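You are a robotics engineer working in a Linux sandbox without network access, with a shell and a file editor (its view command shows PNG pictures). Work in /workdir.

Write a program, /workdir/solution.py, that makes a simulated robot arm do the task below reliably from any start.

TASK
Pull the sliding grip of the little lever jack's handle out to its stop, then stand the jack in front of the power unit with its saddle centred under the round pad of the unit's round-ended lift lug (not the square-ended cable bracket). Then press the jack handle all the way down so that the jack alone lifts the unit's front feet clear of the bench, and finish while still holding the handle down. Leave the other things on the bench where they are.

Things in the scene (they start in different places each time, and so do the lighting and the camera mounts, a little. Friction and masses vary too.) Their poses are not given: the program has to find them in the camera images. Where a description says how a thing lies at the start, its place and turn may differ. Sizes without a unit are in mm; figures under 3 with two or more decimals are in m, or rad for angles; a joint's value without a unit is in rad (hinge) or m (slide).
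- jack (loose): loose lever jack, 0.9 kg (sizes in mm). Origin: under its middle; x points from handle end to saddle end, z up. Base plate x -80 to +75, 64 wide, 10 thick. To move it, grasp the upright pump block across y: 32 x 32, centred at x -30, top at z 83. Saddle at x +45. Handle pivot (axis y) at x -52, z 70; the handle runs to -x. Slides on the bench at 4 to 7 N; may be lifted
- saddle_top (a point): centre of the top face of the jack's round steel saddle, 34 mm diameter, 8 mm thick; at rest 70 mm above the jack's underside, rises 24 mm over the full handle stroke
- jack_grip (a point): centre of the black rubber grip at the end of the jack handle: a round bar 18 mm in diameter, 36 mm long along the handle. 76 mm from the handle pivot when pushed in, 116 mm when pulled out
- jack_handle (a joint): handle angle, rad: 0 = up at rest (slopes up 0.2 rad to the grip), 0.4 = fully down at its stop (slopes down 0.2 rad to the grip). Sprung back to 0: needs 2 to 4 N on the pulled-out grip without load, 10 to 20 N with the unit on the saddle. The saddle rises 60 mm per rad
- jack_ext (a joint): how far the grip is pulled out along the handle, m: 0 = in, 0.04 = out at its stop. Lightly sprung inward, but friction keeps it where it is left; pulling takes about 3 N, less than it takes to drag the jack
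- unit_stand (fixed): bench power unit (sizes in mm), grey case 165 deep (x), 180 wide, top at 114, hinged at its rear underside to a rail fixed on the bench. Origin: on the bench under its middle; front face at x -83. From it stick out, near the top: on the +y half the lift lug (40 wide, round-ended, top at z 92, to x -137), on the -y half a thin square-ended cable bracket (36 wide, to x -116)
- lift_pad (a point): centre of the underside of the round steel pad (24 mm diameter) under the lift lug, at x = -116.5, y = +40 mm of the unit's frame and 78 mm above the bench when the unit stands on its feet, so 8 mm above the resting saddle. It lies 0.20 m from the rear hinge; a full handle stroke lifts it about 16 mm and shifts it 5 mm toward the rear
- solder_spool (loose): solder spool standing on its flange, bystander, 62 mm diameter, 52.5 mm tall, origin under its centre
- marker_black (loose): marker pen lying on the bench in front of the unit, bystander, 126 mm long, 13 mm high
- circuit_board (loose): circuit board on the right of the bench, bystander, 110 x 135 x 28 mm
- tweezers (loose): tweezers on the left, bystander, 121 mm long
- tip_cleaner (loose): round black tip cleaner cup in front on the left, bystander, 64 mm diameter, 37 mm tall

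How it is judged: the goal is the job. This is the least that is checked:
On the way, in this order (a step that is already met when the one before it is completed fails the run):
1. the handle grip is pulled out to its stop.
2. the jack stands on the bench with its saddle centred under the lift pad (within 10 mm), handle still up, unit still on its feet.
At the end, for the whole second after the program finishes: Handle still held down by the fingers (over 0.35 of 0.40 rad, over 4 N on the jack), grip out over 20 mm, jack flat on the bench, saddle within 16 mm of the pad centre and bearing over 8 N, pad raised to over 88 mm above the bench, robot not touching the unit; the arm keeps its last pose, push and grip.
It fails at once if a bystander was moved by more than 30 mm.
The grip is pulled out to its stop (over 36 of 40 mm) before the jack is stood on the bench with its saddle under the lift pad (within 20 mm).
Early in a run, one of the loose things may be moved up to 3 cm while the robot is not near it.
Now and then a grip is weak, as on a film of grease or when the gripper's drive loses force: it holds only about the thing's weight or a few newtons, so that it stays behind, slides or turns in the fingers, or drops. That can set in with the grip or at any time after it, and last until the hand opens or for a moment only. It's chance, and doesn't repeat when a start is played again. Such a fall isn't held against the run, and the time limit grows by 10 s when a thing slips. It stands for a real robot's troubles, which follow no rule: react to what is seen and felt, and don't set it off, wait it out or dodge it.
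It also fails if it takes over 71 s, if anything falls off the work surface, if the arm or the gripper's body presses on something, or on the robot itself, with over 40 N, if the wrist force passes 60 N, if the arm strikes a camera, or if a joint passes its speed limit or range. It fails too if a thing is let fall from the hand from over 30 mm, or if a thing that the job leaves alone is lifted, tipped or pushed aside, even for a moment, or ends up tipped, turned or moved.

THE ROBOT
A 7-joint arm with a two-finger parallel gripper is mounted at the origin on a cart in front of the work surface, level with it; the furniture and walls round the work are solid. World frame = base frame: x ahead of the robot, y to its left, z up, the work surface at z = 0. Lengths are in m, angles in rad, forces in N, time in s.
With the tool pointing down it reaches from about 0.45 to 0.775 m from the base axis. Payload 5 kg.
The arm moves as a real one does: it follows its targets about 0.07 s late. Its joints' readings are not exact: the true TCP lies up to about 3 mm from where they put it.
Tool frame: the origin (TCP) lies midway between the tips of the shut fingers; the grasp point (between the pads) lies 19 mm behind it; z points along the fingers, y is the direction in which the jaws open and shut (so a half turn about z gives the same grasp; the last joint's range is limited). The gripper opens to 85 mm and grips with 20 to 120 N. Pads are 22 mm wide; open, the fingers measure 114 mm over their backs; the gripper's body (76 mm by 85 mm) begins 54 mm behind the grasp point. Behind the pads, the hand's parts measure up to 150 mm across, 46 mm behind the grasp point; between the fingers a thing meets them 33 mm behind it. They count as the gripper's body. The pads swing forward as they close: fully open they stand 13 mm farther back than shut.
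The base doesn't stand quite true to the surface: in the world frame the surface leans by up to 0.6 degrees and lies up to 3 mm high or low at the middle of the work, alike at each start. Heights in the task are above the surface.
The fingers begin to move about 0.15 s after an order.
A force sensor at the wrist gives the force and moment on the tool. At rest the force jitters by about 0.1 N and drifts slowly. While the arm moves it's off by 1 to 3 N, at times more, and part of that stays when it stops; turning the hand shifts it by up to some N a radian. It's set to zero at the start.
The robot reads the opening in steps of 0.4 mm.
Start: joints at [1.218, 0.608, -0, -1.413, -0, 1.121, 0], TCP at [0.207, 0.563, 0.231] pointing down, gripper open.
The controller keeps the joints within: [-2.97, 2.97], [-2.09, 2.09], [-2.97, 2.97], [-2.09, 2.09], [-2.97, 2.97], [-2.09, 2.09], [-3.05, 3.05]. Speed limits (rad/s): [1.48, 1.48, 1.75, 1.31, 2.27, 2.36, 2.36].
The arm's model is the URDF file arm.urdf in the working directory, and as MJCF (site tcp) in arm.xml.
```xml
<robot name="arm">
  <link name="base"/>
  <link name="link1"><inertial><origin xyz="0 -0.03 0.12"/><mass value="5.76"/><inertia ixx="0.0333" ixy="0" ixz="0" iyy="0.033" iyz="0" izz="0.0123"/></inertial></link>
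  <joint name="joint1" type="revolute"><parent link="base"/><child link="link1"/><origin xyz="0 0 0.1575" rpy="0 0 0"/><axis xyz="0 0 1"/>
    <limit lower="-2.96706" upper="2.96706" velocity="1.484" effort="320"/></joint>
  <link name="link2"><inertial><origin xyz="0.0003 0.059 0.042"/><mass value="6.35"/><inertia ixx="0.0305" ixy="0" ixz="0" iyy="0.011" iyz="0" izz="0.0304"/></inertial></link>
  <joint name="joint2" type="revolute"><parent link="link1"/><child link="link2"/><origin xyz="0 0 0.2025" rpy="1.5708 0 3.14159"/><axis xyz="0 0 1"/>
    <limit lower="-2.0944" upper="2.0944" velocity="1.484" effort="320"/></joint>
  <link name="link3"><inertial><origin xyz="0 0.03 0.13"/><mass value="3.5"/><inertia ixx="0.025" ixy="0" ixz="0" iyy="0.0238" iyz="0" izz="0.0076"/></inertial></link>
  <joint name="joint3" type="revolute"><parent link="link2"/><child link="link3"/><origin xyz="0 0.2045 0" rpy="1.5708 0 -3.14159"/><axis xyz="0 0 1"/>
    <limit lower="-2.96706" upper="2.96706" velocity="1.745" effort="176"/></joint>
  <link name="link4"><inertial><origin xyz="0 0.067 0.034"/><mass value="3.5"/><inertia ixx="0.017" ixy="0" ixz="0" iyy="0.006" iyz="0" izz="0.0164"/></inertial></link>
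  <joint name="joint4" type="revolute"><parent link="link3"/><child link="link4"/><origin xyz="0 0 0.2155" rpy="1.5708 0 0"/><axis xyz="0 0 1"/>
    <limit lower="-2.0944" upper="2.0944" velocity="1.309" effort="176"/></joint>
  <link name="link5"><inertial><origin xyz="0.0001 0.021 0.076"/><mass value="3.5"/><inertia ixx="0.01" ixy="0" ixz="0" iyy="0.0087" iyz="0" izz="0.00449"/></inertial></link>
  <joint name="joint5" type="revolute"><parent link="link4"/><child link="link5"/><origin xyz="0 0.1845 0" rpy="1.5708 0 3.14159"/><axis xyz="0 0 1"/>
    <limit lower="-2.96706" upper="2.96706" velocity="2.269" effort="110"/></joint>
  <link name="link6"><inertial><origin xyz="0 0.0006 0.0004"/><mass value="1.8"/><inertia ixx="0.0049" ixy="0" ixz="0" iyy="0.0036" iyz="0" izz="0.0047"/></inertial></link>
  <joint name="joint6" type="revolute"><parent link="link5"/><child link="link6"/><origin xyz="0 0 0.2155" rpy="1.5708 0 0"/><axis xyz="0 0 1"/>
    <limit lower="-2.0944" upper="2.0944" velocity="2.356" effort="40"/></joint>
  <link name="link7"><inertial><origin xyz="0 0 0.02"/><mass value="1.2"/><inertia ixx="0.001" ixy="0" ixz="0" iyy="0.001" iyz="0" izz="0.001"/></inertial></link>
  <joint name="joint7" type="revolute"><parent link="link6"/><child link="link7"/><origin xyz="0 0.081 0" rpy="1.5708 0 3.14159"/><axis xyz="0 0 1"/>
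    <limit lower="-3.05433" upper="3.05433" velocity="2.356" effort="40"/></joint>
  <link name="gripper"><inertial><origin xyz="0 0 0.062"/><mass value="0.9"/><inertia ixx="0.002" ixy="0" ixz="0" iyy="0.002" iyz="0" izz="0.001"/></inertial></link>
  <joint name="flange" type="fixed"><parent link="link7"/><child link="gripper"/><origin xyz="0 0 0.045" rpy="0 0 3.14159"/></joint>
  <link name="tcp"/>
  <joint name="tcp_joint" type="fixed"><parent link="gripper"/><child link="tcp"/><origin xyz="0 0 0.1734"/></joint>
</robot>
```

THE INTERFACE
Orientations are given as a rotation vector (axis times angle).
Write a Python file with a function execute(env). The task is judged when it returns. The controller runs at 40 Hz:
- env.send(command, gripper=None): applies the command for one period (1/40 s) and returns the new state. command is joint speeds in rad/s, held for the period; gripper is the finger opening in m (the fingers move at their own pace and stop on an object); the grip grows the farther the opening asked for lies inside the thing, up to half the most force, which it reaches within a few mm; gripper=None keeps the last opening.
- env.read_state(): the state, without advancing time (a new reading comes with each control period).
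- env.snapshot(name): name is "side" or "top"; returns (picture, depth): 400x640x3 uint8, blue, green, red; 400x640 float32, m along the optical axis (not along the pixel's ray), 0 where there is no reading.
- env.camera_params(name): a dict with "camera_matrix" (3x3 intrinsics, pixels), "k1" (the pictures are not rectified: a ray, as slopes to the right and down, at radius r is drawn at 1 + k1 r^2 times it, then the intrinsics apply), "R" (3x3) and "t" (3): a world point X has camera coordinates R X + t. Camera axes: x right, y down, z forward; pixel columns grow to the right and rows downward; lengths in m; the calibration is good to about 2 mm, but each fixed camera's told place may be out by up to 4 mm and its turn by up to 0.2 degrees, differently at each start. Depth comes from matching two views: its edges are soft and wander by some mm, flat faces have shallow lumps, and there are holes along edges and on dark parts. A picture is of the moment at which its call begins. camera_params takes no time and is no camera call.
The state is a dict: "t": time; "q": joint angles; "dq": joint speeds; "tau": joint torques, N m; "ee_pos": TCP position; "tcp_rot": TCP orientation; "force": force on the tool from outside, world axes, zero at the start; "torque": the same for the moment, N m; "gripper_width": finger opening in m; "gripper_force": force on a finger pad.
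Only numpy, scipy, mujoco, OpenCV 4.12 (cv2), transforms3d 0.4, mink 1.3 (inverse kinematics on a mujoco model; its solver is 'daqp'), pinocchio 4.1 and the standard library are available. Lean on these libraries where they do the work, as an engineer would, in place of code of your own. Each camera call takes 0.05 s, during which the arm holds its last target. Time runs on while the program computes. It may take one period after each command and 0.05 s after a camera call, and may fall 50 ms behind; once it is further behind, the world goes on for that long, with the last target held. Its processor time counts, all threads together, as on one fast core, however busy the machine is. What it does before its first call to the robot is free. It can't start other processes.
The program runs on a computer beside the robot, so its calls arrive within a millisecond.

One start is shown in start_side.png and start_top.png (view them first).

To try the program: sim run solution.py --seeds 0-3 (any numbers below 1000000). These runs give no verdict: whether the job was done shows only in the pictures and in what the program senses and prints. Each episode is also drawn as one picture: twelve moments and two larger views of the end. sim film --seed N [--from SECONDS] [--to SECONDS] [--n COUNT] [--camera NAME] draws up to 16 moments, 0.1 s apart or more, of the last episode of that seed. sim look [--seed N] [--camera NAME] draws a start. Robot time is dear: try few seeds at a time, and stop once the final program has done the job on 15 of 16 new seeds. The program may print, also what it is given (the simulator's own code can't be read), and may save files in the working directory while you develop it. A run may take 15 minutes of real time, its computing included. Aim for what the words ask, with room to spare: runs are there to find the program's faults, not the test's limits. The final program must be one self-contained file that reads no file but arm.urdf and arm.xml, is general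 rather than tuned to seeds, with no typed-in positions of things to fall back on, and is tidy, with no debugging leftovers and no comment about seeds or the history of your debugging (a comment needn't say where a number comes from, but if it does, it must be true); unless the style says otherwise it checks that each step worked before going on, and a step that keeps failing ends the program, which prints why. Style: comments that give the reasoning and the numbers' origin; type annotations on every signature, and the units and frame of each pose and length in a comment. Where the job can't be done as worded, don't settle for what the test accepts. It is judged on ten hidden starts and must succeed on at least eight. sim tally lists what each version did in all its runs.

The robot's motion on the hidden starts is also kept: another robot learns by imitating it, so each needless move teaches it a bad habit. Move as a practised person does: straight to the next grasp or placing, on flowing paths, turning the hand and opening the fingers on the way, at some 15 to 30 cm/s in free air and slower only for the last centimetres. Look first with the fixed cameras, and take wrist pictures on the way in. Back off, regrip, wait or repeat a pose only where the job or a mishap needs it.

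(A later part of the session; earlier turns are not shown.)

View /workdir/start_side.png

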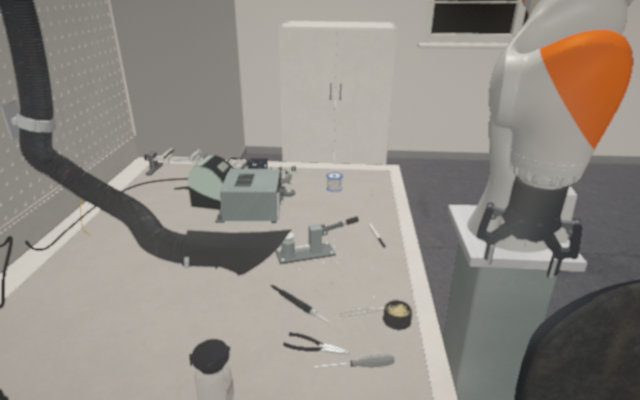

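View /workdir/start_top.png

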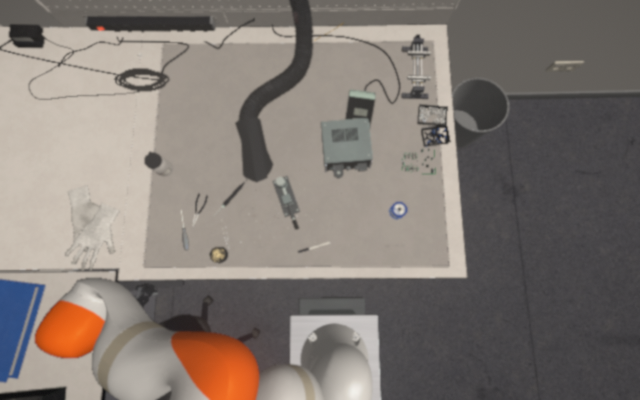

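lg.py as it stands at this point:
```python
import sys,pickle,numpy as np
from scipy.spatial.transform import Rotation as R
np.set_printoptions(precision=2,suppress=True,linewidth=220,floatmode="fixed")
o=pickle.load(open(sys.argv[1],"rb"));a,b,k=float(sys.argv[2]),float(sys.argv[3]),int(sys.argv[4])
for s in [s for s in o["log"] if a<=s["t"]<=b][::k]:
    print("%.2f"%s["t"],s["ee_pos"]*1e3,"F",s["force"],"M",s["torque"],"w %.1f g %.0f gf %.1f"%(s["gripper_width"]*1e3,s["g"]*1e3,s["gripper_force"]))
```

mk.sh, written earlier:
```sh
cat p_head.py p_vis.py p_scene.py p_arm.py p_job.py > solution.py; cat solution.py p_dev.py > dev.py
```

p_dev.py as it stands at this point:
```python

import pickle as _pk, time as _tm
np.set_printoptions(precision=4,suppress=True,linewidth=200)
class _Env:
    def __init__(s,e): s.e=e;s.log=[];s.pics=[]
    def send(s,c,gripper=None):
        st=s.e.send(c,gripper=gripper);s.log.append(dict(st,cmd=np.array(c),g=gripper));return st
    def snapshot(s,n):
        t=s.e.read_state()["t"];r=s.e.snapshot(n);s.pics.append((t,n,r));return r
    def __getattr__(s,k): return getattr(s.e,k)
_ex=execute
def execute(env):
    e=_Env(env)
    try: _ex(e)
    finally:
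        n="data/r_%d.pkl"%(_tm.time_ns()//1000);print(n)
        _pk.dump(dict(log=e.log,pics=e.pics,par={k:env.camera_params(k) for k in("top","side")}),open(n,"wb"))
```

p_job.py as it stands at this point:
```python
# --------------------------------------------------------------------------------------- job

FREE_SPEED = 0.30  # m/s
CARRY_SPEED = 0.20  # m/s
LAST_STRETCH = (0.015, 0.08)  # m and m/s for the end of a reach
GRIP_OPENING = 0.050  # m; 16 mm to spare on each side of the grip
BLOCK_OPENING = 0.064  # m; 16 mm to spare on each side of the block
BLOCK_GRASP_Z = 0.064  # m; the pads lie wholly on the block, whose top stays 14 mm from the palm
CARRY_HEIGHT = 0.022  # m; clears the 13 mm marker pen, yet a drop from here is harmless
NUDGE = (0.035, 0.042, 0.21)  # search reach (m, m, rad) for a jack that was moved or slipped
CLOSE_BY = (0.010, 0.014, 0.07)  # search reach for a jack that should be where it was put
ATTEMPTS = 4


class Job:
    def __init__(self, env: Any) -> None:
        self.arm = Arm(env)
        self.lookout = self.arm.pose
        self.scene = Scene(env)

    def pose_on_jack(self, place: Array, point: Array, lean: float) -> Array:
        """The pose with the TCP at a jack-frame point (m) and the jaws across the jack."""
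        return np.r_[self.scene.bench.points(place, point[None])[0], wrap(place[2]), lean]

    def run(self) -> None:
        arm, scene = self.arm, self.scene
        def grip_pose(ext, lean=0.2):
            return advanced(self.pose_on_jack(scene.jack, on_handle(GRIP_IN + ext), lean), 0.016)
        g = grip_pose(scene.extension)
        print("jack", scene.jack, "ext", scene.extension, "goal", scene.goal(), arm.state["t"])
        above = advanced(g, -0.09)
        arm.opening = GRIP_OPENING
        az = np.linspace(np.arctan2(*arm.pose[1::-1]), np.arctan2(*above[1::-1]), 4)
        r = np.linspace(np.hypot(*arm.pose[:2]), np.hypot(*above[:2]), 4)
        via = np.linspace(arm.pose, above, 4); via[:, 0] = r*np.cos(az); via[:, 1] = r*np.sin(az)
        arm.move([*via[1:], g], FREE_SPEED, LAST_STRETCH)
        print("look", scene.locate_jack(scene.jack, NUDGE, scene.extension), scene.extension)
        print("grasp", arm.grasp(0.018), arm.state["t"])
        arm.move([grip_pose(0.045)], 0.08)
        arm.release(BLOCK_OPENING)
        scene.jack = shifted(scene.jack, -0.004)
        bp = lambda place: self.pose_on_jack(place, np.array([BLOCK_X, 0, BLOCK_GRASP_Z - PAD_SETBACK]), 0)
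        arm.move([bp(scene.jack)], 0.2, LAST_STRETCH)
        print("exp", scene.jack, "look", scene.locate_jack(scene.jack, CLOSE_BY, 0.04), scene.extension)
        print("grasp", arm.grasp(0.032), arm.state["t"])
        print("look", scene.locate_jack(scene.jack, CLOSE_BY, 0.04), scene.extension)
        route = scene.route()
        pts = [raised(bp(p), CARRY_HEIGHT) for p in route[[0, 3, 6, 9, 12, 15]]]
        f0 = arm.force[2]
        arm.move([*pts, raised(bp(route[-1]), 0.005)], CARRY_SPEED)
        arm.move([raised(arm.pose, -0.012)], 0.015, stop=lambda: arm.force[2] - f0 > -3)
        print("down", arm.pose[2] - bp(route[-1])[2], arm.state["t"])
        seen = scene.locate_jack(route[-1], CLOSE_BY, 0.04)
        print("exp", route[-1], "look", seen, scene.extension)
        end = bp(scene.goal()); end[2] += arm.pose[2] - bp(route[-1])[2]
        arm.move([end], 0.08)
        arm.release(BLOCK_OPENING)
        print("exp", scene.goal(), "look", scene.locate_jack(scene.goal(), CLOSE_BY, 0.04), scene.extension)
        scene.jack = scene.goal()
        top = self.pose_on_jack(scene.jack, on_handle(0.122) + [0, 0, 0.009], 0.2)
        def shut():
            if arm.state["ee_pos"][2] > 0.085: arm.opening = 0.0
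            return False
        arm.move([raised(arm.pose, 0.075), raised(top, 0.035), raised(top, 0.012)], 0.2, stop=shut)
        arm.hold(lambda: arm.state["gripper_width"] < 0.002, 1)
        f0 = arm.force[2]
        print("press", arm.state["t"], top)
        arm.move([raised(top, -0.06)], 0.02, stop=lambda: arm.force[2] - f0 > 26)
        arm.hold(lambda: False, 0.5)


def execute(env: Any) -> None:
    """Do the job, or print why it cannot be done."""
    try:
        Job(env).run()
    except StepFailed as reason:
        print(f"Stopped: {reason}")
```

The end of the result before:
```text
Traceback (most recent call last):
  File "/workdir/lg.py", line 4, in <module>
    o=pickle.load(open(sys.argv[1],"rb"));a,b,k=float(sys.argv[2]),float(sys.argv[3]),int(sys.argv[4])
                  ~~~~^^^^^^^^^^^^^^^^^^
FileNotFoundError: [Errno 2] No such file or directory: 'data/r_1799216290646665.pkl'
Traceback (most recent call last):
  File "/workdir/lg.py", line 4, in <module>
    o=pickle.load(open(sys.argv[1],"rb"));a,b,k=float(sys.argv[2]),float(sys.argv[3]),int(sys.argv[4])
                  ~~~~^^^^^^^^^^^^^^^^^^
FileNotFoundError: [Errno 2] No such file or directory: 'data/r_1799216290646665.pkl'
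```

```bash
cd /workdir; ls -la data | tail -4; cat > p_dev.py <<'E'

import pickle as _pk, time as _tm
np.set_printoptions(precision=4,suppress=True,linewidth=200)
class _Env:
    def __init__(s,e):
        s.e=e;s.log=[];s.pics=[];s.n="data/r_%d.pkl"%(_tm.time_ns()//1000%10**9);print(s.n);s.par={k:e.camera_params(k) for k in("top","side")}
    def send(s,c,gripper=None):
        st=s.e.send(c,gripper=gripper);s.log.append(dict(st,cmd=np.array(c),g=gripper))
        if np.linalg.norm(st["force"])>40: print("BIG",st["t"],st["ee_pos"],st["force"])
        return st
    def snapshot(s,n):
        t=s.e.read_state()["t"];r=s.e.snapshot(n);s.pics.append((t,n,r));return r
    def __getattr__(s,k): return getattr(s.e,k)
_ex=execute
def execute(env):
    e=_Env(env)
    try: _ex(e)
    finally:
        with open(e.n,"wb") as f: _pk.dump(dict(log=e.log,pics=e.pics,par=e.par),f)
E
python3 - <<'E'
s=open("p_job.py").read()
s=s.replace("""        arm.move([*via[1:], g], FREE_SPEED, LAST_STRETCH)
        print("look", scene.locate_jack(scene.jack, NUDGE, scene.extension), scene.extension)
""","""        arm.move([*via[1:], g], FREE_SPEED, LAST_STRETCH, stop=lambda: np.linalg.norm(arm.pose[:3]-g[:3])<0.10)
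        scene.jack = scene.locate_jack(scene.jack, NUDGE, scene.extension)
        print("look", scene.jack, scene.extension)
        g = grip_pose(scene.extension)
        arm.move([advanced(g,-0.05), g], FREE_SPEED, LAST_STRETCH)
""")
s=s.replace("arm.move([raised(arm.pose, -0.012)], 0.015, stop=lambda: arm.force[2] - f0 > -3)","arm.hold(lambda: False, 0.3); f0=arm.force[2]; arm.move([raised(arm.pose, -0.012)], 0.004, stop=lambda: arm.forces[-1][2] - f0 > 5); arm.hold(lambda: False, 0.3)")
s=s.replace("arm.move([end], 0.08)","end[:2] -= (seen - route[-1])[:2]; arm.move([end], 0.05, stop=lambda: np.linalg.norm(arm.forces[-1])>20)")
s=s.replace("arm.move([raised(top, -0.06)], 0.02, stop=lambda: arm.force[2] - f0 > 26)","arm.move([raised(top, -0.06)], 0.02, (0.025,0.005), stop=lambda: arm.forces[-1][2] - f0 > 25)")
open("p_job.py","w").write(s)
E
sh mk.sh; sim run dev.py --seeds 1
```

```text
-rw-r--r-- 1 agent agent 14338179 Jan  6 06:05 p_1799215509571221079.pkl
-rw-r--r-- 1 agent agent 14338179 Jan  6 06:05 p_1799215509781177231.pkl
-rw-r--r-- 1 agent agent 14338179 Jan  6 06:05 p_1799215510873029095.pkl
-rw-r--r-- 1 agent agent 14338179 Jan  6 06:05 p_1799215511826786530.pkl
seed 1: ran (21.63 s, 0.18 s of it while the program computed)
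  peaks (forces smoothed over 0.04 s; joint_speed as a share of its limit): {'wrist_N': 25.55, 'joint_speed': 0.48}
  printed:
    data/r_328816557.pkl
    jack [ 0.6058 -0.2171  0.0333] ext 0.0065000000000000335 goal [0.5502 0.0291 0.1711] 0.0
    look [ 0.6287 -0.2278  0.0155] 0.0065000000000000335
    grasp True 4.7333
    exp [ 0.6247 -0.2278  0.0155] look [ 0.6227 -0.2273 -0.0324] 0.03900000000000006
    grasp True 7.1083
    look [ 0.6231 -0.224  -0.0294] 0.03900000000000006
    down 1.4285714285688922e-05 11.1833
    exp [0.5039 0.0211 0.1711] look [0.5016 0.0276 0.1454] 0.03950000000000006
    exp [0.5502 0.0291 0.1711] look [0.5504 0.0293 0.1458] 0.03950000000000006
    press 13.8833 [ 0.3811 -0.0001  0.1039  0.1711  0.2   ]
seed 1 drawn, picture: /workdir/pics/film_13_1.png
1 run
```

```bash
cd /workdir; f=data/r_328816557.pkl; python3 lg.py $f 0 3.5 12; python3 lg.py $f 3.5 13 2;  python3 lg.py $f 13 21 5; python3 lg.py $f 20.6 22 1
```

View /workdir/pics/film_13_1.png

```text
0.23 [207.32 563.00 231.32] F [-0.10  0.23  0.06] M [ 0.01 -0.01  0.01] w 85.2 g 50 gf 0.0
0.53 [231.41 542.78 228.86] F [-3.20  3.03  1.28] M [0.08 0.06 0.00] w 62.6 g 50 gf 0.0
0.83 [295.21 486.41 222.28] F [-1.55 -0.20  0.22] M [ 0.03 -0.02 -0.00] w 49.9 g 50 gf 0.0
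1.13 [357.35 425.67 215.45] F [-2.02  0.49 -0.62] M [ 0.06 -0.03 -0.01] w 49.9 g 50 gf 0.0
1.43 [415.08 360.84 208.47] F [ 2.23  1.71 -1.79] M [ 0.07 -0.06  0.01] w 49.9 g 50 gf 0.0
1.73 [465.72 290.51 201.41] F [-1.27  0.70 -0.81] M [ 0.07 -0.07  0.02] w 49.9 g 50 gf 0.0
2.03 [503.46 212.59 194.37] F [-1.26  0.84  0.05] M [ 0.06 -0.12  0.01] w 49.9 g 50 gf 0.0
2.33 [525.13 128.74 187.33] F [-1.10 -0.20  0.85] M [ 0.07 -0.12  0.01] w 49.9 g 50 gf 0.0
2.63 [533.16  42.68 180.03] F [-1.11  0.16  1.09] M [ 0.05 -0.15 -0.00] w 49.9 g 50 gf 0.0
2.93 [526.68 -43.44 172.71] F [-2.77 -0.05  1.69] M [ 0.04 -0.18  0.00] w 49.9 g 50 gf 0.0
3.23 [ 508.19 -127.61  162.11] F [-1.49  0.37 -1.04] M [ 0.03 -0.18 -0.01] w 49.9 g 50 gf 0.0
3.53 [ 491.53 -185.30  140.49] F [-3.87 -0.78 -0.54] M [-0.05 -0.16  0.01] w 49.9 g 50 gf 0.0
3.58 [ 491.82 -185.90  140.16] F [-2.83  0.90 -0.07] M [ 0.06 -0.18 -0.00] w 49.9 g 50 gf 0.0
3.63 [ 492.32 -187.27  139.38] F [-2.78  1.74  0.28] M [ 0.12 -0.15 -0.04] w 49.9 g 50 gf 0.0
3.68 [ 493.21 -190.57  137.57] F [-3.52  1.81  0.05] M [ 0.10 -0.15 -0.02] w 49.9 g 50 gf 0.0
3.73 [ 494.41 -195.71  134.34] F [-2.49  1.95  1.21] M [ 0.08 -0.18 -0.03] w 49.9 g 50 gf 0.0
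3.78 [ 495.80 -202.40  129.41] F [-1.82  2.12  2.68] M [ 0.06 -0.18 -0.02] w 49.9 g 50 gf 0.0
3.83 [ 497.00 -210.16  122.17] F [-2.33  0.30  1.89] M [ 0.01 -0.22 -0.01] w 49.9 g 50 gf 0.0
3.88 [ 497.59 -217.75  112.69] F [-2.33 -2.22  0.11] M [-0.09 -0.28  0.01] w 49.9 g 50 gf 0.0
3.93 [ 497.25 -223.25  102.81] F [-4.05 -1.86 -3.53] M [-0.10 -0.24  0.01] w 49.9 g 50 gf 0.0
3.98 [ 496.44 -226.49   94.10] F [-3.32 -0.74 -1.83] M [-0.08 -0.24 -0.02] w 49.9 g 50 gf 0.0
4.03 [ 495.59 -228.14   87.36] F [-2.98  0.55 -2.02] M [-0.03 -0.21  0.01] w 49.9 g 50 gf 0.0
4.08 [ 494.92 -228.97   82.52] F [-2.83 -0.18 -0.59] M [-0.01 -0.21 -0.01] w 49.9 g 50 gf 0.0
4.13 [ 494.35 -229.47   78.49] F [-2.45  0.08  0.47] M [-0.02 -0.21 -0.02] w 49.9 g 50 gf 0.0
4.18 [ 493.73 -229.70   74.66] F [-2.86 -0.40  0.06] M [-0.01 -0.21 -0.00] w 49.9 g 50 gf 0.0
4.23 [ 493.09 -229.83   71.54] F [-2.71 -0.38 -1.33] M [ 0.00 -0.21 -0.01] w 49.9 g 50 gf 0.0
4.28 [ 492.73 -229.83   69.78] F [-2.98  0.31 -0.83] M [ 0.01 -0.21 -0.01] w 49.9 g 0 gf 0.0
4.33 [ 492.59 -229.83   69.21] F [-3.05  0.20  0.13] M [ 0.00 -0.21 -0.02] w 49.9 g 0 gf 0.0
4.38 [ 492.64 -229.86   69.19] F [-2.97  0.33  0.32] M [ 0.00 -0.19 -0.01] w 49.9 g 0 gf 0.0
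4.43 [ 492.71 -229.90   69.24] F [-2.99  0.13  0.24] M [-0.00 -0.21 -0.00] w 47.6 g 0 gf 0.0
4.48 [ 492.71 -229.92   69.29] F [-3.07  0.13  0.27] M [ 0.00 -0.21 -0.02] w 40.3 g 0 gf 0.0
4.53 [ 492.73 -229.94   69.30] F [-3.11 -1.76  1.26] M [-0.29 -0.14  0.04] w 33.0 g 0 gf 0.6
4.58 [ 492.74 -230.02   69.34] F [-3.38 -2.09  1.68] M [-0.44 -0.07  0.05] w 25.3 g 0 gf 1.0
4.63 [ 492.75 -230.06   69.36] F [-3.40 -1.07  2.40] M [-0.42  0.00 -0.13] w 18.0 g 0 gf 11.2
4.68 [ 492.76 -230.27   69.40] F [-3.56 -4.19  3.66] M [-1.02  0.06 -0.41] w 16.1 g 0 gf 58.4
4.73 [ 492.69 -230.25   69.37] F [-3.70 -3.84  3.54] M [-0.99  0.04 -0.40] w 16.1 g 0 gf 58.3
4.78 [ 492.62 -230.26   69.44] F [ 1.03 -4.36  2.36] M [-1.08 -0.74 -0.37] w 16.1 g 0 gf 58.3
4.83 [ 491.61 -230.27   69.68] F [ 1.43 -3.70  2.03] M [-0.92 -0.79 -0.27] w 16.1 g 0 gf 58.2
4.88 [ 489.11 -230.25   70.22] F [ 1.38 -3.69  1.96] M [-0.85 -0.80 -0.28] w 16.1 g 0 gf 58.2
4.93 [ 485.42 -230.28   70.95] F [ 0.14 -2.86  1.95] M [-0.71 -0.76 -0.28] w 16.1 g 0 gf 58.2
4.98 [ 481.51 -230.32   71.76] F [-0.30 -3.14  2.84] M [-0.62 -0.76 -0.25] w 16.1 g 0 gf 58.2
5.03 [ 477.57 -230.37   72.57] F [ 0.03 -2.34  2.40] M [-0.55 -0.78 -0.24] w 16.1 g 0 gf 58.2
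5.08 [ 473.62 -230.40   73.38] F [-0.14 -1.06  1.74] M [-0.49 -0.80 -0.22] w 16.1 g 0 gf 58.1
5.13 [ 469.73 -230.41   74.20] F [ 1.14 -1.37  2.02] M [-0.44 -0.81 -0.20] w 16.1 g 0 gf 58.1
5.18 [ 465.82 -230.45   74.99] F [ 0.61 -1.25  2.35] M [-0.41 -0.82 -0.20] w 16.1 g 0 gf 58.1
5.23 [ 461.89 -230.52   75.79] F [0.76 0.23 1.30] M [-0.35 -0.82 -0.17] w 16.1 g 0 gf 58.1
5.28 [ 458.52 -230.57   76.51] F [-2.25 -1.53 -2.49] M [-0.26 -0.65 -0.09] w 16.1 g 0 gf 58.2
5.33 [ 456.16 -230.56   76.86] F [-2.32 -0.26 -3.63] M [-0.17 -0.68 -0.06] w 16.1 g 64 gf 58.2
5.38 [ 455.29 -230.57   77.05] F [-1.12 -0.61 -3.89] M [-0.19 -0.79 -0.04] w 16.1 g 64 gf 58.2
5.43 [ 455.15 -230.52   77.00] F [-0.16 -0.62 -3.95] M [-0.20 -0.85 -0.09] w 16.1 g 64 gf 58.2
5.48 [ 455.11 -230.49   77.01] F [-3.58  0.75 -0.44] M [ 0.08 -0.18 -0.03] w 18.4 g 64 gf 0.1
5.53 [ 454.99 -230.44   77.02] F [-2.54 -0.06  0.61] M [ 0.01 -0.22 -0.01] w 25.7 g 64 gf 0.0
5.58 [ 455.28 -230.39   76.98] F [-3.33  0.09  0.61] M [ 0.01 -0.18 -0.02] w 33.0 g 64 gf 0.0
5.63 [ 456.39 -230.46   76.74] F [-3.71  0.49  0.77] M [-0.00 -0.12 -0.02] w 40.7 g 64 gf 0.0
5.68 [ 459.13 -230.45   76.07] F [-4.30  0.31  0.18] M [-0.00 -0.10 -0.01] w 48.0 g 64 gf 0.0
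5.73 [ 464.04 -230.38   74.88] F [-4.96  1.25  0.71] M [ 0.00 -0.10 -0.01] w 55.3 g 64 gf 0.0
5.78 [ 471.16 -230.28   73.20] F [-3.87  0.45 -0.12] M [-0.01 -0.10 -0.01] w 62.6 g 64 gf 0.0
5.83 [ 479.88 -230.12   71.01] F [-3.00  0.03  0.60] M [-0.00 -0.14 -0.01] w 64.1 g 64 gf 0.0
5.88 [ 489.21 -229.97   68.79] F [-3.31  0.12 -0.16] M [ 0.01 -0.15 -0.01] w 64.1 g 64 gf 0.0
5.93 [ 498.59 -229.78   66.53] F [-2.95  0.01 -0.09] M [-0.01 -0.13 -0.01] w 64.1 g 64 gf 0.0
5.98 [ 507.96 -229.61   64.24] F [-5.12 -1.24 -0.39] M [-0.01 -0.11 -0.04] w 64.1 g 64 gf 0.0
6.03 [ 517.29 -229.49   61.97] F [-3.15 -1.10  1.63] M [-0.02 -0.11 -0.00] w 64.1 g 64 gf 0.0
6.08 [ 526.66 -229.37   59.70] F [-1.77 -0.80  0.78] M [-0.00 -0.11 -0.01] w 64.1 g 64 gf 0.0
6.13 [ 536.07 -229.20   57.46] F [-2.43  0.75 -0.19] M [-0.00 -0.07 -0.02] w 64.1 g 64 gf 0.0
6.18 [ 545.42 -229.02   55.21] F [-3.10  0.34  0.56] M [-0.02 -0.04 -0.02] w 64.1 g 64 gf 0.0
6.23 [ 554.79 -228.91   52.96] F [-3.88  1.42  0.45] M [-0.01 -0.04 -0.01] w 64.1 g 64 gf 0.0
6.28 [ 564.02 -228.79   50.73] F [-2.23 -0.13 -0.06] M [-0.01 -0.07 -0.01] w 64.1 g 64 gf 0.0
6.33 [ 572.10 -228.62   48.79] F [-2.39 -0.24 -1.34] M [ 0.00 -0.11 -0.02] w 64.1 g 64 gf 0.0
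6.38 [ 578.32 -228.49   47.30] F [-2.71  0.33 -0.59] M [ 0.01 -0.10 -0.02] w 64.1 g 64 gf 0.0
6.43 [ 582.75 -228.39   46.14] F [-2.35  0.78  0.17] M [ 0.00 -0.01 -0.00] w 64.1 g 64 gf 0.0
6.48 [ 586.58 -228.41   45.23] F [-3.15 -0.37 -0.69] M [-0.01  0.01 -0.03] w 64.1 g 64 gf 0.0
6.53 [ 590.25 -228.32   44.35] F [-2.44  0.18 -0.21] M [-0.01 -0.03 -0.01] w 64.1 g 64 gf 0.0
6.58 [ 592.95 -228.26   43.71] F [-2.99  0.13  0.17] M [ 0.01 -0.03  0.00] w 64.1 g 64 gf 0.0
6.68 [ 594.73 -228.25   43.25] F [-3.35 -0.00  0.09] M [-0.00  0.00 -0.02] w 64.1 g 0 gf 0.0
6.73 [ 594.75 -228.26   43.24] F [-3.47  0.01  0.25] M [-0.00  0.00 -0.01] w 64.1 g 0 gf 0.0
6.78 [ 594.80 -228.31   43.31] F [-3.40  0.09  0.15] M [-0.00  0.02 -0.02] w 64.1 g 0 gf 0.0
6.83 [ 594.75 -228.28   43.27] F [-3.35  0.15 -0.02] M [ 0.02  0.01 -0.01] w 58.0 g 0 gf 0.0
6.88 [ 594.78 -228.29   43.30] F [-3.32  0.31  0.14] M [ 0.01  0.00 -0.01] w 50.7 g 0 gf 0.0
6.93 [ 594.74 -228.30   43.29] F [-3.39  0.26  0.07] M [-0.01  0.02 -0.02] w 43.4 g 0 gf 0.0
6.98 [ 594.85 -228.65   43.41] F [ -4.79 -10.79   7.45] M [-2.43  0.27 -0.15] w 35.7 g 0 gf 5.5
7.03 [ 594.95 -228.81   43.56] F [-3.49 -2.09  8.48] M [-0.26  0.26  0.21] w 31.5 g 0 gf 58.3
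7.08 [ 594.94 -228.73   43.59] F [-3.18 -4.42  6.31] M [-0.66  0.16  0.16] w 31.5 g 0 gf 58.3
7.18 [ 594.94 -228.69   43.60] F [-2.97 -4.51  5.17] M [-0.67  0.09  0.16] w 31.5 g 0 gf 58.3
7.23 [ 594.69 -228.47   44.00] F [ -3.17  -0.27 -10.76] M [ 0.03  0.16 -0.01] w 31.5 g 0 gf 59.3
7.28 [ 594.17 -228.01   45.50] F [ -3.01  -1.16 -12.51] M [ 0.00  0.17 -0.02] w 31.5 g 0 gf 59.3
7.33 [ 593.50 -227.34   49.28] F [ -2.51  -1.82 -11.28] M [-0.14  0.09 -0.02] w 31.5 g 0 gf 59.3
7.38 [ 591.85 -225.37   54.81] F [-2.04 -3.24 -8.85] M [-0.30 -0.03 -0.03] w 31.5 g 0 gf 59.5
7.43 [ 588.50 -221.16   60.12] F [-0.71 -2.90 -6.63] M [-0.33 -0.07 -0.02] w 31.5 g 0 gf 59.6
7.48 [ 583.25 -214.70   63.68] F [-1.89 -1.55 -5.66] M [-0.13  0.06 -0.03] w 31.5 g 0 gf 59.5
7.53 [ 577.03 -207.04   65.08] F [-3.28 -0.68 -8.08] M [-0.02  0.17 -0.01] w 31.5 g 0 gf 59.5
7.58 [ 570.61 -199.22   65.35] F [-4.01 -0.02 -8.98] M [ 0.01  0.22 -0.00] w 31.5 g 0 gf 59.5
7.63 [ 564.38 -191.32   65.39] F [-4.27 -0.55 -9.23] M [-0.00  0.23 -0.02] w 31.5 g 0 gf 59.5
7.68 [ 558.29 -183.40   65.41] F [-3.54 -2.20 -8.64] M [ 0.00  0.22 -0.03] w 31.5 g 0 gf 59.5
7.73 [ 552.42 -175.41   65.48] F [-4.16 -1.15 -7.55] M [-0.02  0.23 -0.02] w 31.5 g 0 gf 59.5
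7.78 [ 546.73 -167.26   65.60] F [-3.87 -1.79 -7.92] M [-0.01  0.22 -0.02] w 31.5 g 0 gf 59.5
7.83 [ 541.17 -159.00   65.65] F [-4.78  0.89 -7.60] M [-0.02  0.23 -0.02] w 31.5 g 0 gf 59.5
7.88 [ 535.76 -150.66   65.74] F [-3.25  0.27 -9.67] M [-0.02  0.20 -0.01] w 31.5 g 0 gf 59.5
7.93 [ 530.60 -142.21   65.86] F [-3.45 -1.25 -8.12] M [-0.02  0.22 -0.01] w 31.5 g 0 gf 59.5
7.98 [ 525.56 -133.62   65.94] F [-3.93 -0.13 -7.75] M [-0.01  0.22 -0.01] w 31.5 g 0 gf 59.5
8.03 [ 520.74 -124.94   66.03] F [-4.53  1.17 -9.19] M [-0.01  0.22 -0.01] w 31.5 g 0 gf 59.5
8.08 [ 516.08 -116.15   66.09] F [-4.12 -0.03 -8.65] M [-0.02  0.23 -0.01] w 31.5 g 0 gf 59.5
8.13 [ 511.62 -107.28   66.18] F [-2.71 -0.00 -8.96] M [-0.01  0.23  0.00] w 31.5 g 0 gf 59.5
8.18 [507.43 -98.30  66.28] F [-3.50 -0.30 -9.77] M [-0.02  0.23 -0.01] w 31.5 g 0 gf 59.5
8.23 [503.46 -89.22  66.39] F [-4.03  0.49 -9.90] M [-0.02  0.24 -0.01] w 31.5 g 0 gf 59.5
8.28 [499.60 -80.05  66.44] F [-4.45  0.51 -8.20] M [-0.03  0.22 -0.01] w 31.5 g 0 gf 59.5
8.33 [496.06 -70.77  66.54] F [-4.18 -0.63 -9.01] M [-0.03  0.23 -0.01] w 31.5 g 0 gf 59.5
8.38 [492.72 -61.43  66.62] F [-3.77 -0.45 -7.76] M [-0.02  0.22  0.01] w 31.5 g 0 gf 59.5
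8.43 [489.62 -51.99  66.69] F [-2.91 -0.01 -8.92] M [-0.02  0.24 -0.02] w 31.5 g 0 gf 59.5
8.48 [486.79 -42.51  66.78] F [ -2.63   0.48 -10.21] M [-0.03  0.22 -0.02] w 31.5 g 0 gf 59.5
8.53 [484.17 -32.90  66.87] F [-4.26 -0.08 -9.36] M [-0.04  0.25 -0.01] w 31.5 g 0 gf 59.5
8.58 [481.85 -23.30  66.95] F [-3.09  0.89 -9.63] M [-0.02  0.24 -0.01] w 31.5 g 0 gf 59.5
8.63 [479.74 -13.57  67.01] F [-3.49  0.29 -8.85] M [-0.02  0.25 -0.01] w 31.5 g 0 gf 59.5
8.68 [477.87  -3.88  66.64] F [-2.93  0.49 -8.31] M [0.03 0.23 0.01] w 31.5 g 0 gf 59.5
8.73 [476.25   5.09  64.74] F [-2.65  2.16 -7.32] M [0.30 0.24 0.00] w 31.5 g 0 gf 59.5
8.78 [475.05  11.71  60.96] F [-2.71  3.59 -8.33] M [0.41 0.24 0.03] w 31.5 g 0 gf 59.5
8.83 [474.37  15.08  56.27] F [ -2.82   2.21 -10.33] M [0.33 0.23 0.01] w 31.5 g 0 gf 59.5
8.88 [473.97  16.12  52.71] F [ -3.57   0.34 -11.49] M [0.11 0.28 0.00] w 31.5 g 0 gf 59.5
8.93 [473.82  16.16  50.78] F [ -3.41   0.04 -11.52] M [-0.00  0.22 -0.01] w 31.5 g 0 gf 59.4
8.98 [473.86  16.10  50.25] F [-3.11 -0.11 -9.88] M [-0.01  0.22 -0.01] w 31.5 g 0 gf 59.4
9.03 [473.92  16.04  50.20] F [-2.77 -0.35 -9.43] M [-0.02  0.20 -0.01] w 31.5 g 0 gf 59.4
9.08 [473.98  16.02  50.24] F [-2.81 -0.23 -9.22] M [-0.02  0.20 -0.00] w 31.5 g 0 gf 59.4
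9.13 [474.00  16.02  50.26] F [-2.91 -0.20 -9.27] M [-0.03  0.20 -0.01] w 31.5 g 0 gf 59.4
9.18 [474.00  15.98  50.27] F [-2.76 -0.28 -9.10] M [-0.01  0.21 -0.01] w 31.5 g 0 gf 59.4
9.23 [474.00  15.98  50.28] F [-2.87 -0.14 -9.05] M [-0.01  0.20 -0.01] w 31.5 g 0 gf 59.4
9.28 [474.00  15.97  50.22] F [-2.79 -0.04 -9.11] M [-0.02  0.20 -0.01] w 31.5 g 0 gf 59.4
9.33 [474.02  15.96  50.13] F [-2.91 -0.12 -9.05] M [-0.02  0.20 -0.00] w 31.5 g 0 gf 59.4
9.38 [474.04  16.00  50.07] F [-3.18 -0.21 -9.14] M [-0.02  0.21  0.00] w 31.5 g 0 gf 59.4
9.43 [474.01  15.98  49.95] F [-2.87 -0.12 -9.14] M [-0.02  0.20 -0.01] w 31.5 g 0 gf 59.4
9.48 [474.03  16.00  49.85] F [-2.85 -0.12 -9.13] M [-0.02  0.21 -0.01] w 31.5 g 0 gf 59.4
9.53 [474.01  15.96  49.74] F [-3.00 -0.16 -9.13] M [-0.03  0.19 -0.00] w 31.5 g 0 gf 59.4
9.58 [473.97  15.99  49.62] F [-2.96 -0.01 -8.88] M [-0.02  0.20 -0.01] w 31.5 g 0 gf 59.4
9.63 [474.00  16.03  49.55] F [-2.83 -0.07 -9.01] M [-0.01  0.19 -0.01] w 31.5 g 0 gf 59.4
9.68 [473.98  16.00  49.44] F [-2.75 -0.16 -8.90] M [-0.02  0.20 -0.01] w 31.5 g 0 gf 59.4
9.73 [474.00  16.01  49.33] F [-2.78 -0.05 -8.72] M [-0.00  0.19 -0.00] w 31.5 g 0 gf 59.4
9.78 [474.01  15.99  49.24] F [-2.90 -0.23 -8.73] M [-0.02  0.19 -0.02] w 31.5 g 0 gf 59.4
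9.83 [474.00  16.02  49.13] F [-2.93 -0.17 -8.82] M [-0.02  0.19  0.00] w 31.5 g 0 gf 59.4
9.88 [474.01  15.98  49.04] F [-3.04 -0.19 -8.92] M [-0.01  0.20 -0.01] w 31.5 g 0 gf 59.4
9.93 [474.01  15.99  48.95] F [-2.99 -0.00 -8.96] M [-0.01  0.19 -0.00] w 31.5 g 0 gf 59.4
9.98 [474.02  15.99  48.85] F [-3.08 -0.05 -9.11] M [-0.01  0.19 -0.01] w 31.5 g 0 gf 59.4
10.03 [474.00  15.99  48.75] F [-3.01 -0.25 -9.05] M [-0.02  0.19  0.01] w 31.5 g 0 gf 59.4
10.08 [474.03  15.99  48.65] F [-2.78 -0.25 -8.84] M [-0.01  0.19 -0.01] w 31.5 g 0 gf 59.4
10.13 [474.02  15.93  48.53] F [-2.93 -0.27 -8.72] M [-0.02  0.20 -0.01] w 31.5 g 0 gf 59.4
10.18 [473.98  15.99  48.31] F [-2.78 -0.06 -8.61] M [-0.02  0.19 -0.02] w 31.5 g 0 gf 59.4
10.23 [474.01  15.98  48.12] F [-2.79 -0.35 -8.75] M [-0.03  0.20 -0.00] w 31.5 g 0 gf 59.4
10.28 [474.03  15.98  47.93] F [-2.58 -0.48 -8.99] M [-0.02  0.19 -0.01] w 31.5 g 0 gf 59.4
10.33 [474.00  15.99  47.69] F [-2.70 -0.34 -9.09] M [-0.02  0.20 -0.00] w 31.5 g 0 gf 59.4
10.38 [474.02  15.98  47.53] F [-2.68 -0.32 -8.91] M [-0.02  0.19 -0.00] w 31.5 g 0 gf 59.4
10.43 [474.00  15.98  47.32] F [-2.76 -0.22 -8.57] M [-0.01  0.19 -0.01] w 31.5 g 0 gf 59.4
10.48 [474.04  15.98  47.13] F [-2.53 -0.17 -8.71] M [-0.01  0.19 -0.02] w 31.5 g 0 gf 59.4
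10.53 [474.03  16.00  46.92] F [-2.67 -0.11 -9.09] M [-0.02  0.19 -0.01] w 31.5 g 0 gf 59.4
10.58 [473.99  16.00  46.71] F [-2.64  0.04 -9.03] M [-0.03  0.21  0.00] w 31.5 g 0 gf 59.4
10.63 [474.02  15.98  46.53] F [-2.60 -0.11 -9.20] M [-0.01  0.19 -0.01] w 31.5 g 0 gf 59.4
10.68 [474.00  15.98  46.32] F [-2.89 -0.36 -8.92] M [-0.02  0.20 -0.00] w 31.5 g 0 gf 59.4
10.73 [474.03  15.97  46.13] F [-2.74 -0.26 -9.03] M [-0.02  0.19 -0.01] w 31.5 g 0 gf 59.4
10.78 [474.02  15.97  45.91] F [-3.12  0.01 -8.14] M [-0.02  0.24 -0.00] w 31.5 g 0 gf 59.5
10.83 [473.98  15.97  45.74] F [-4.02 -0.48 -6.57] M [-0.05  0.32  0.01] w 31.5 g 0 gf 59.7
10.88 [473.97  15.94  45.58] F [-5.35 -2.58  0.50] M [-0.29  0.63  0.02] w 31.5 g 0 gf 60.5
10.93 [473.97  15.89  45.49] F [-6.88 -2.77  6.36] M [-0.16  0.98  0.01] w 31.5 g 0 gf 61.0
10.98 [473.94  15.89  45.47] F [-6.93 -2.53  5.85] M [-0.14  1.01  0.02] w 31.5 g 0 gf 61.0
11.03 [473.97  15.86  45.50] F [-6.83 -2.40  5.40] M [-0.14  0.98  0.02] w 31.5 g 0 gf 61.0
11.08 [473.96  15.87  45.49] F [-6.94 -2.38  5.42] M [-0.15  0.98  0.01] w 31.5 g 0 gf 61.0
11.13 [473.99  15.84  45.50] F [-6.84 -2.45  5.36] M [-0.15  0.97  0.01] w 31.5 g 0 gf 61.0
11.18 [473.97  15.84  45.48] F [-6.79 -2.49  5.12] M [-0.15  0.97  0.02] w 31.5 g 0 gf 61.0
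11.28 [474.04  15.88  45.47] F [-12.01  -3.75   8.95] M [-0.36  1.96  0.03] w 31.5 g 0 gf 61.2
11.33 [474.63  15.86  45.46] F [-14.43  -2.25  10.73] M [0.01 2.35 0.21] w 31.5 g 0 gf 60.3
11.38 [476.12  15.97  45.42] F [-14.75  -1.49  10.77] M [0.33 2.43 0.28] w 31.5 g 0 gf 59.9
11.43 [478.46  16.14  45.43] F [-13.33  -1.48   7.23] M [0.43 2.11 0.26] w 31.5 g 0 gf 59.8
11.48 [481.02  16.22  45.40] F [-11.85  -0.67   6.39] M [0.42 1.96 0.24] w 31.5 g 0 gf 59.6
11.53 [483.61  16.34  45.42] F [-11.77  -1.50   6.36] M [0.41 1.92 0.24] w 31.5 g 0 gf 59.5
11.58 [486.10  16.42  45.39] F [-11.90  -0.39   5.99] M [0.42 1.89 0.23] w 31.5 g 0 gf 59.4
11.63 [488.62  16.49  45.39] F [-11.99  -0.90   5.34] M [0.40 1.82 0.25] w 31.5 g 0 gf 59.4
11.68 [491.16  16.58  45.38] F [-11.60  -1.32   4.51] M [0.39 1.74 0.23] w 31.5 g 0 gf 59.4
11.73 [493.65  16.62  45.35] F [-10.35  -1.01   4.22] M [0.37 1.67 0.24] w 31.5 g 0 gf 59.4
11.78 [496.17  16.73  45.34] F [-9.87 -0.42  3.33] M [0.37 1.61 0.20] w 31.5 g 0 gf 59.4
11.83 [498.71  16.80  45.35] F [-9.98 -0.86  4.20] M [0.35 1.52 0.21] w 31.5 g 0 gf 59.4
11.88 [501.20  16.87  45.34] F [-10.04  -0.04   3.25] M [0.33 1.47 0.21] w 31.5 g 0 gf 59.4
11.93 [503.70  16.96  45.33] F [-9.00 -0.84  2.75] M [0.33 1.41 0.19] w 31.5 g 0 gf 59.4
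11.98 [506.26  17.03  45.31] F [-8.73 -1.47  1.56] M [0.32 1.35 0.18] w 31.5 g 0 gf 59.4
12.03 [508.75  17.11  45.31] F [-8.19 -0.80  1.24] M [0.27 1.29 0.16] w 31.5 g 0 gf 59.3
12.08 [511.25  17.21  45.28] F [-8.06 -0.35 -0.28] M [0.28 1.21 0.16] w 31.5 g 0 gf 59.3
12.13 [513.76  17.29  45.28] F [-8.12 -0.30 -0.24] M [0.27 1.16 0.16] w 31.5 g 0 gf 59.3
12.18 [516.32  17.39  45.28] F [-8.17 -0.24  0.05] M [0.25 1.11 0.15] w 31.5 g 0 gf 59.3
12.23 [518.78  17.42  45.27] F [-7.42  0.44 -0.55] M [0.23 0.98 0.15] w 31.5 g 0 gf 59.3
12.28 [520.73  17.48  45.27] F [-6.47 -0.42 -1.74] M [0.21 0.87 0.12] w 31.5 g 0 gf 59.3
12.33 [521.95  17.58  45.28] F [-5.92 -0.88 -1.24] M [0.23 0.87 0.13] w 31.5 g 64 gf 59.3
12.38 [522.39  17.57  45.30] F [-7.31 -0.74 -0.83] M [0.20 1.01 0.14] w 31.5 g 64 gf 59.3
12.43 [522.38  17.58  45.27] F [-7.50 -0.73 -0.64] M [0.23 0.98 0.13] w 31.5 g 64 gf 59.3
12.48 [522.38  17.53  45.24] F [-3.12 -0.40  0.27] M [-0.01 -0.00 -0.02] w 33.8 g 64 gf 0.0
12.53 [522.74  17.56  45.36] F [-3.10 -0.25  0.54] M [-0.00  0.00 -0.01] w 41.1 g 64 gf 0.0
12.63 [522.82  17.54  45.65] F [-3.13 -0.10 -0.30] M [-0.01  0.01  0.00] w 55.7 g 64 gf 0.0
12.68 [522.73  17.56  46.85] F [-2.96 -0.20 -0.57] M [-0.02 -0.01 -0.01] w 63.0 g 64 gf 0.0
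12.73 [522.57  17.55  49.72] F [-2.94 -0.80 -1.16] M [-0.01 -0.00 -0.00] w 64.1 g 64 gf 0.0
12.78 [522.24  17.48  54.91] F [-2.95 -0.72 -1.51] M [-0.00  0.00 -0.02] w 64.1 g 64 gf 0.0
12.83 [521.46  17.41  62.40] F [-1.64 -0.13 -1.41] M [-0.00 -0.03 -0.01] w 64.1 g 64 gf 0.0
12.88 [519.83  17.23  71.59] F [-1.56 -0.36 -0.32] M [ 0.00 -0.03 -0.01] w 64.1 g 64 gf 0.0
12.93 [517.36  16.89  81.21] F [-0.38  0.37  1.50] M [ 0.01 -0.04 -0.01] w 64.1 g 64 gf 0.0
12.98 [513.66  16.40  90.43] F [-1.34 -1.81  1.38] M [ 0.01 -0.05 -0.01] w 64.1 g 0 gf 0.0
13.01 [511.37  16.11  94.80] F [-2.10 -1.47  2.00] M [ 0.00 -0.05 -0.02] w 64.1 g 0 gf 0.0
13.13 [495.48  14.12 113.14] F [-1.52  1.63  2.41] M [ 0.02 -0.07 -0.01] w 61.4 g 0 gf 0.0
13.26 [474.35  11.53 124.44] F [-1.44  0.85  0.17] M [ 0.01 -0.07 -0.01] w 43.4 g 0 gf 0.0
13.38 [451.07   8.62 129.78] F [-2.80  0.72 -0.45] M [ 0.02 -0.10 -0.01] w 24.6 g 0 gf 0.0
13.51 [427.21   5.65 131.98] F [-2.64 -0.25  0.50] M [ 0.02 -0.13 -0.02] w 5.8 g 0 gf 0.0
13.63 [403.45   2.66 131.37] F [-2.04 -0.67  1.10] M [ 0.02 -0.15 -0.01] w 0.0 g 0 gf 0.0
13.76 [384.71   0.31 123.91] F [-3.60 -0.57  0.62] M [ 0.02 -0.07 -0.01] w 0.0 g 0 gf 0.0
13.88 [381.08  -0.11 116.51] F [-2.20 -0.53 -0.84] M [ 0.06 -0.21 -0.01] w 0.0 g 0 gf 0.0
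14.01 [381.10  -0.10 115.14] F [-2.17 -0.30  0.32] M [ 0.05 -0.21 -0.01] w 0.0 g 0 gf 0.0
14.13 [381.16  -0.11 113.89] F [-2.38 -0.06  0.66] M [ 0.05 -0.21 -0.01] w 0.0 g 0 gf 0.0
14.26 [381.16  -0.13 111.59] F [-2.53 -0.48  1.03] M [ 0.04 -0.21 -0.01] w 0.0 g 0 gf 0.0
14.38 [381.10  -0.10 109.06] F [-2.74 -0.26  0.65] M [ 0.04 -0.20 -0.01] w 0.0 g 0 gf 0.0
14.51 [381.12  -0.09 106.55] F [-2.49  0.36 -0.10] M [ 0.04 -0.20 -0.01] w 0.0 g 0 gf 0.0
14.63 [381.13  -0.11 104.06] F [-2.21  0.19  0.36] M [ 0.04 -0.20  0.00] w 0.0 g 0 gf 0.0
14.76 [381.14  -0.11 101.56] F [-2.04  0.09  0.36] M [ 0.02 -0.22 -0.01] w 0.0 g 0 gf 0.0
14.88 [381.02  -0.13  99.08] F [-3.41 -0.29  3.28] M [-0.03  0.15 -0.01] w -0.0 g 0 gf 1.1
15.01 [381.03  -0.15  96.60] F [-3.60 -1.08  3.20] M [-0.05  0.16 -0.02] w -0.0 g 0 gf 1.1
15.13 [381.01  -0.10  94.09] F [-3.85 -0.81  3.18] M [-0.04  0.17 -0.02] w -0.0 g 0 gf 1.1
15.26 [381.02  -0.15  91.58] F [-3.65 -0.01  2.44] M [-0.04  0.19 -0.01] w -0.0 g 0 gf 1.2
15.38 [380.99  -0.13  89.08] F [-3.28 -0.90  3.23] M [-0.03  0.20 -0.01] w -0.0 g 0 gf 1.2
15.51 [381.02  -0.15  86.58] F [-3.58 -0.15  3.03] M [-0.05  0.21 -0.02] w -0.0 g 0 gf 1.3
15.63 [381.05  -0.13  84.13] F [-3.80 -0.69 10.21] M [-0.12  0.38 -0.01] w -0.0 g 0 gf 5.0
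15.76 [381.25  -0.13  81.79] F [-3.32  0.30 16.56] M [-0.18  0.57 -0.00] w -0.0 g 0 gf 8.3
15.88 [381.22  -0.11  79.31] F [-3.90 -0.44 17.51] M [-0.19  0.66 -0.02] w -0.0 g 0 gf 8.5
16.01 [381.23  -0.16  76.83] F [-3.96 -1.03 17.98] M [-0.21  0.73 -0.01] w -0.0 g 0 gf 8.7
16.13 [381.16  -0.17  74.32] F [-4.81 -0.86 17.64] M [-0.21  0.83 -0.03] w -0.0 g 0 gf 8.8
16.26 [381.11  -0.14  71.81] F [-4.68 -0.24 18.12] M [-0.24  0.92 -0.03] w -0.0 g 0 gf 8.9
16.38 [381.06  -0.15  69.88] F [-4.88 -0.80 18.13] M [-0.26  0.98 -0.02] w -0.0 g 0 gf 8.9
16.51 [381.04  -0.14  68.62] F [-5.31 -0.87 17.70] M [-0.26  0.98 -0.02] w -0.0 g 0 gf 8.9
16.63 [381.01  -0.16  67.96] F [-5.22 -0.45 18.15] M [-0.25  1.03 -0.02] w -0.0 g 0 gf 8.9
16.76 [381.05  -0.16  67.38] F [-5.41 -0.62 18.36] M [-0.24  1.02 -0.03] w -0.0 g 0 gf 8.9
16.88 [381.04  -0.15  66.74] F [-5.23 -0.69 18.21] M [-0.28  1.02 -0.01] w -0.0 g 0 gf 9.0
17.01 [381.03  -0.12  66.11] F [-5.34 -0.78 18.30] M [-0.25  1.02 -0.03] w -0.0 g 0 gf 9.0
17.13 [381.04  -0.16  65.49] F [-5.43 -0.43 18.27] M [-0.24  1.00 -0.02] w -0.0 g 0 gf 9.0
17.26 [381.05  -0.15  64.87] F [-5.37 -0.70 18.18] M [-0.24  1.01 -0.01] w -0.0 g 0 gf 9.0
17.38 [381.04  -0.12  64.23] F [-5.01 -0.54 17.78] M [-0.25  0.98 -0.01] w -0.0 g 0 gf 9.0
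17.51 [381.10  -0.13  63.63] F [-4.78 -0.62 17.89] M [-0.24  0.98 -0.01] w -0.0 g 0 gf 9.0
17.63 [381.08  -0.14  62.98] F [-4.86 -0.48 17.93] M [-0.22  0.93 -0.01] w -0.0 g 0 gf 8.9
17.76 [381.08  -0.14  62.37] F [-4.73 -0.17 18.10] M [-0.24  0.92 -0.01] w -0.0 g 0 gf 8.9
17.88 [381.12  -0.13  61.75] F [-4.11 -0.13 17.45] M [-0.20  0.83 -0.01] w -0.0 g 0 gf 8.5
18.01 [381.14  -0.11  61.11] F [-4.52 -0.24 17.62] M [-0.20  0.81 -0.02] w -0.0 g 0 gf 8.7
18.13 [381.14  -0.14  60.48] F [-4.13 -0.29 17.92] M [-0.19  0.77 -0.02] w -0.0 g 0 gf 8.7
18.26 [381.14  -0.14  59.85] F [-3.58 -0.58 18.30] M [-0.19  0.74 -0.03] w -0.0 g 0 gf 8.9
18.38 [381.13  -0.14  59.23] F [-3.77 -0.41 18.54] M [-0.20  0.70 -0.02] w -0.0 g 0 gf 8.9
18.51 [381.24  -0.14  58.63] F [-3.83 -0.39 17.90] M [-0.17  0.64 -0.02] w -0.0 g 0 gf 8.7
18.63 [381.26  -0.16  58.01] F [-3.08 -0.26 17.23] M [-0.17  0.55 -0.02] w -0.0 g 0 gf 8.4
18.76 [381.32  -0.14  57.39] F [-2.77 -0.51 17.80] M [-0.16  0.50 -0.01] w -0.0 g 0 gf 8.6
18.88 [381.32  -0.12  56.75] F [-2.52 -0.47 17.97] M [-0.14  0.45 -0.01] w -0.0 g 0 gf 8.6
19.01 [381.30  -0.13  56.13] F [-2.72 -0.60 18.05] M [-0.15  0.49 -0.02] w -0.0 g 0 gf 8.7
19.13 [381.30  -0.14  55.50] F [-2.84 -0.76 18.07] M [-0.16  0.53 -0.02] w -0.0 g 0 gf 8.8
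19.26 [381.31  -0.11  54.87] F [-2.76 -0.74 18.20] M [-0.16  0.54 -0.01] w -0.0 g 0 gf 8.8
19.38 [381.27  -0.14  54.25] F [-2.65 -0.41 18.24] M [-0.17  0.57 -0.02] w -0.0 g 0 gf 8.9
19.51 [381.24  -0.14  53.62] F [-2.98 -0.44 18.46] M [-0.17  0.58 -0.01] w -0.0 g 0 gf 8.9
19.63 [381.27  -0.14  53.01] F [-3.59 -0.57 19.56] M [-0.19  0.69 -0.02] w -0.0 g 0 gf 9.5
19.76 [381.20  -0.17  52.43] F [-4.45 -0.80 23.81] M [-0.28  1.04 -0.01] w -0.0 g 0 gf 11.7
19.88 [381.14  -0.17  52.18] F [-4.94 -0.87 25.64] M [-0.32  1.20 -0.02] w -0.0 g 0 gf 12.7
20.01 [381.12  -0.18  52.19] F [-5.29 -0.84 25.55] M [-0.33  1.29 -0.02] w -0.0 g 0 gf 12.7
20.13 [381.13  -0.16  52.19] F [-5.35 -1.01 25.71] M [-0.33  1.27 -0.01] w -0.0 g 0 gf 12.7
20.26 [381.13  -0.16  52.18] F [-5.39 -0.91 25.66] M [-0.33  1.28 -0.03] w -0.0 g 0 gf 12.7
```

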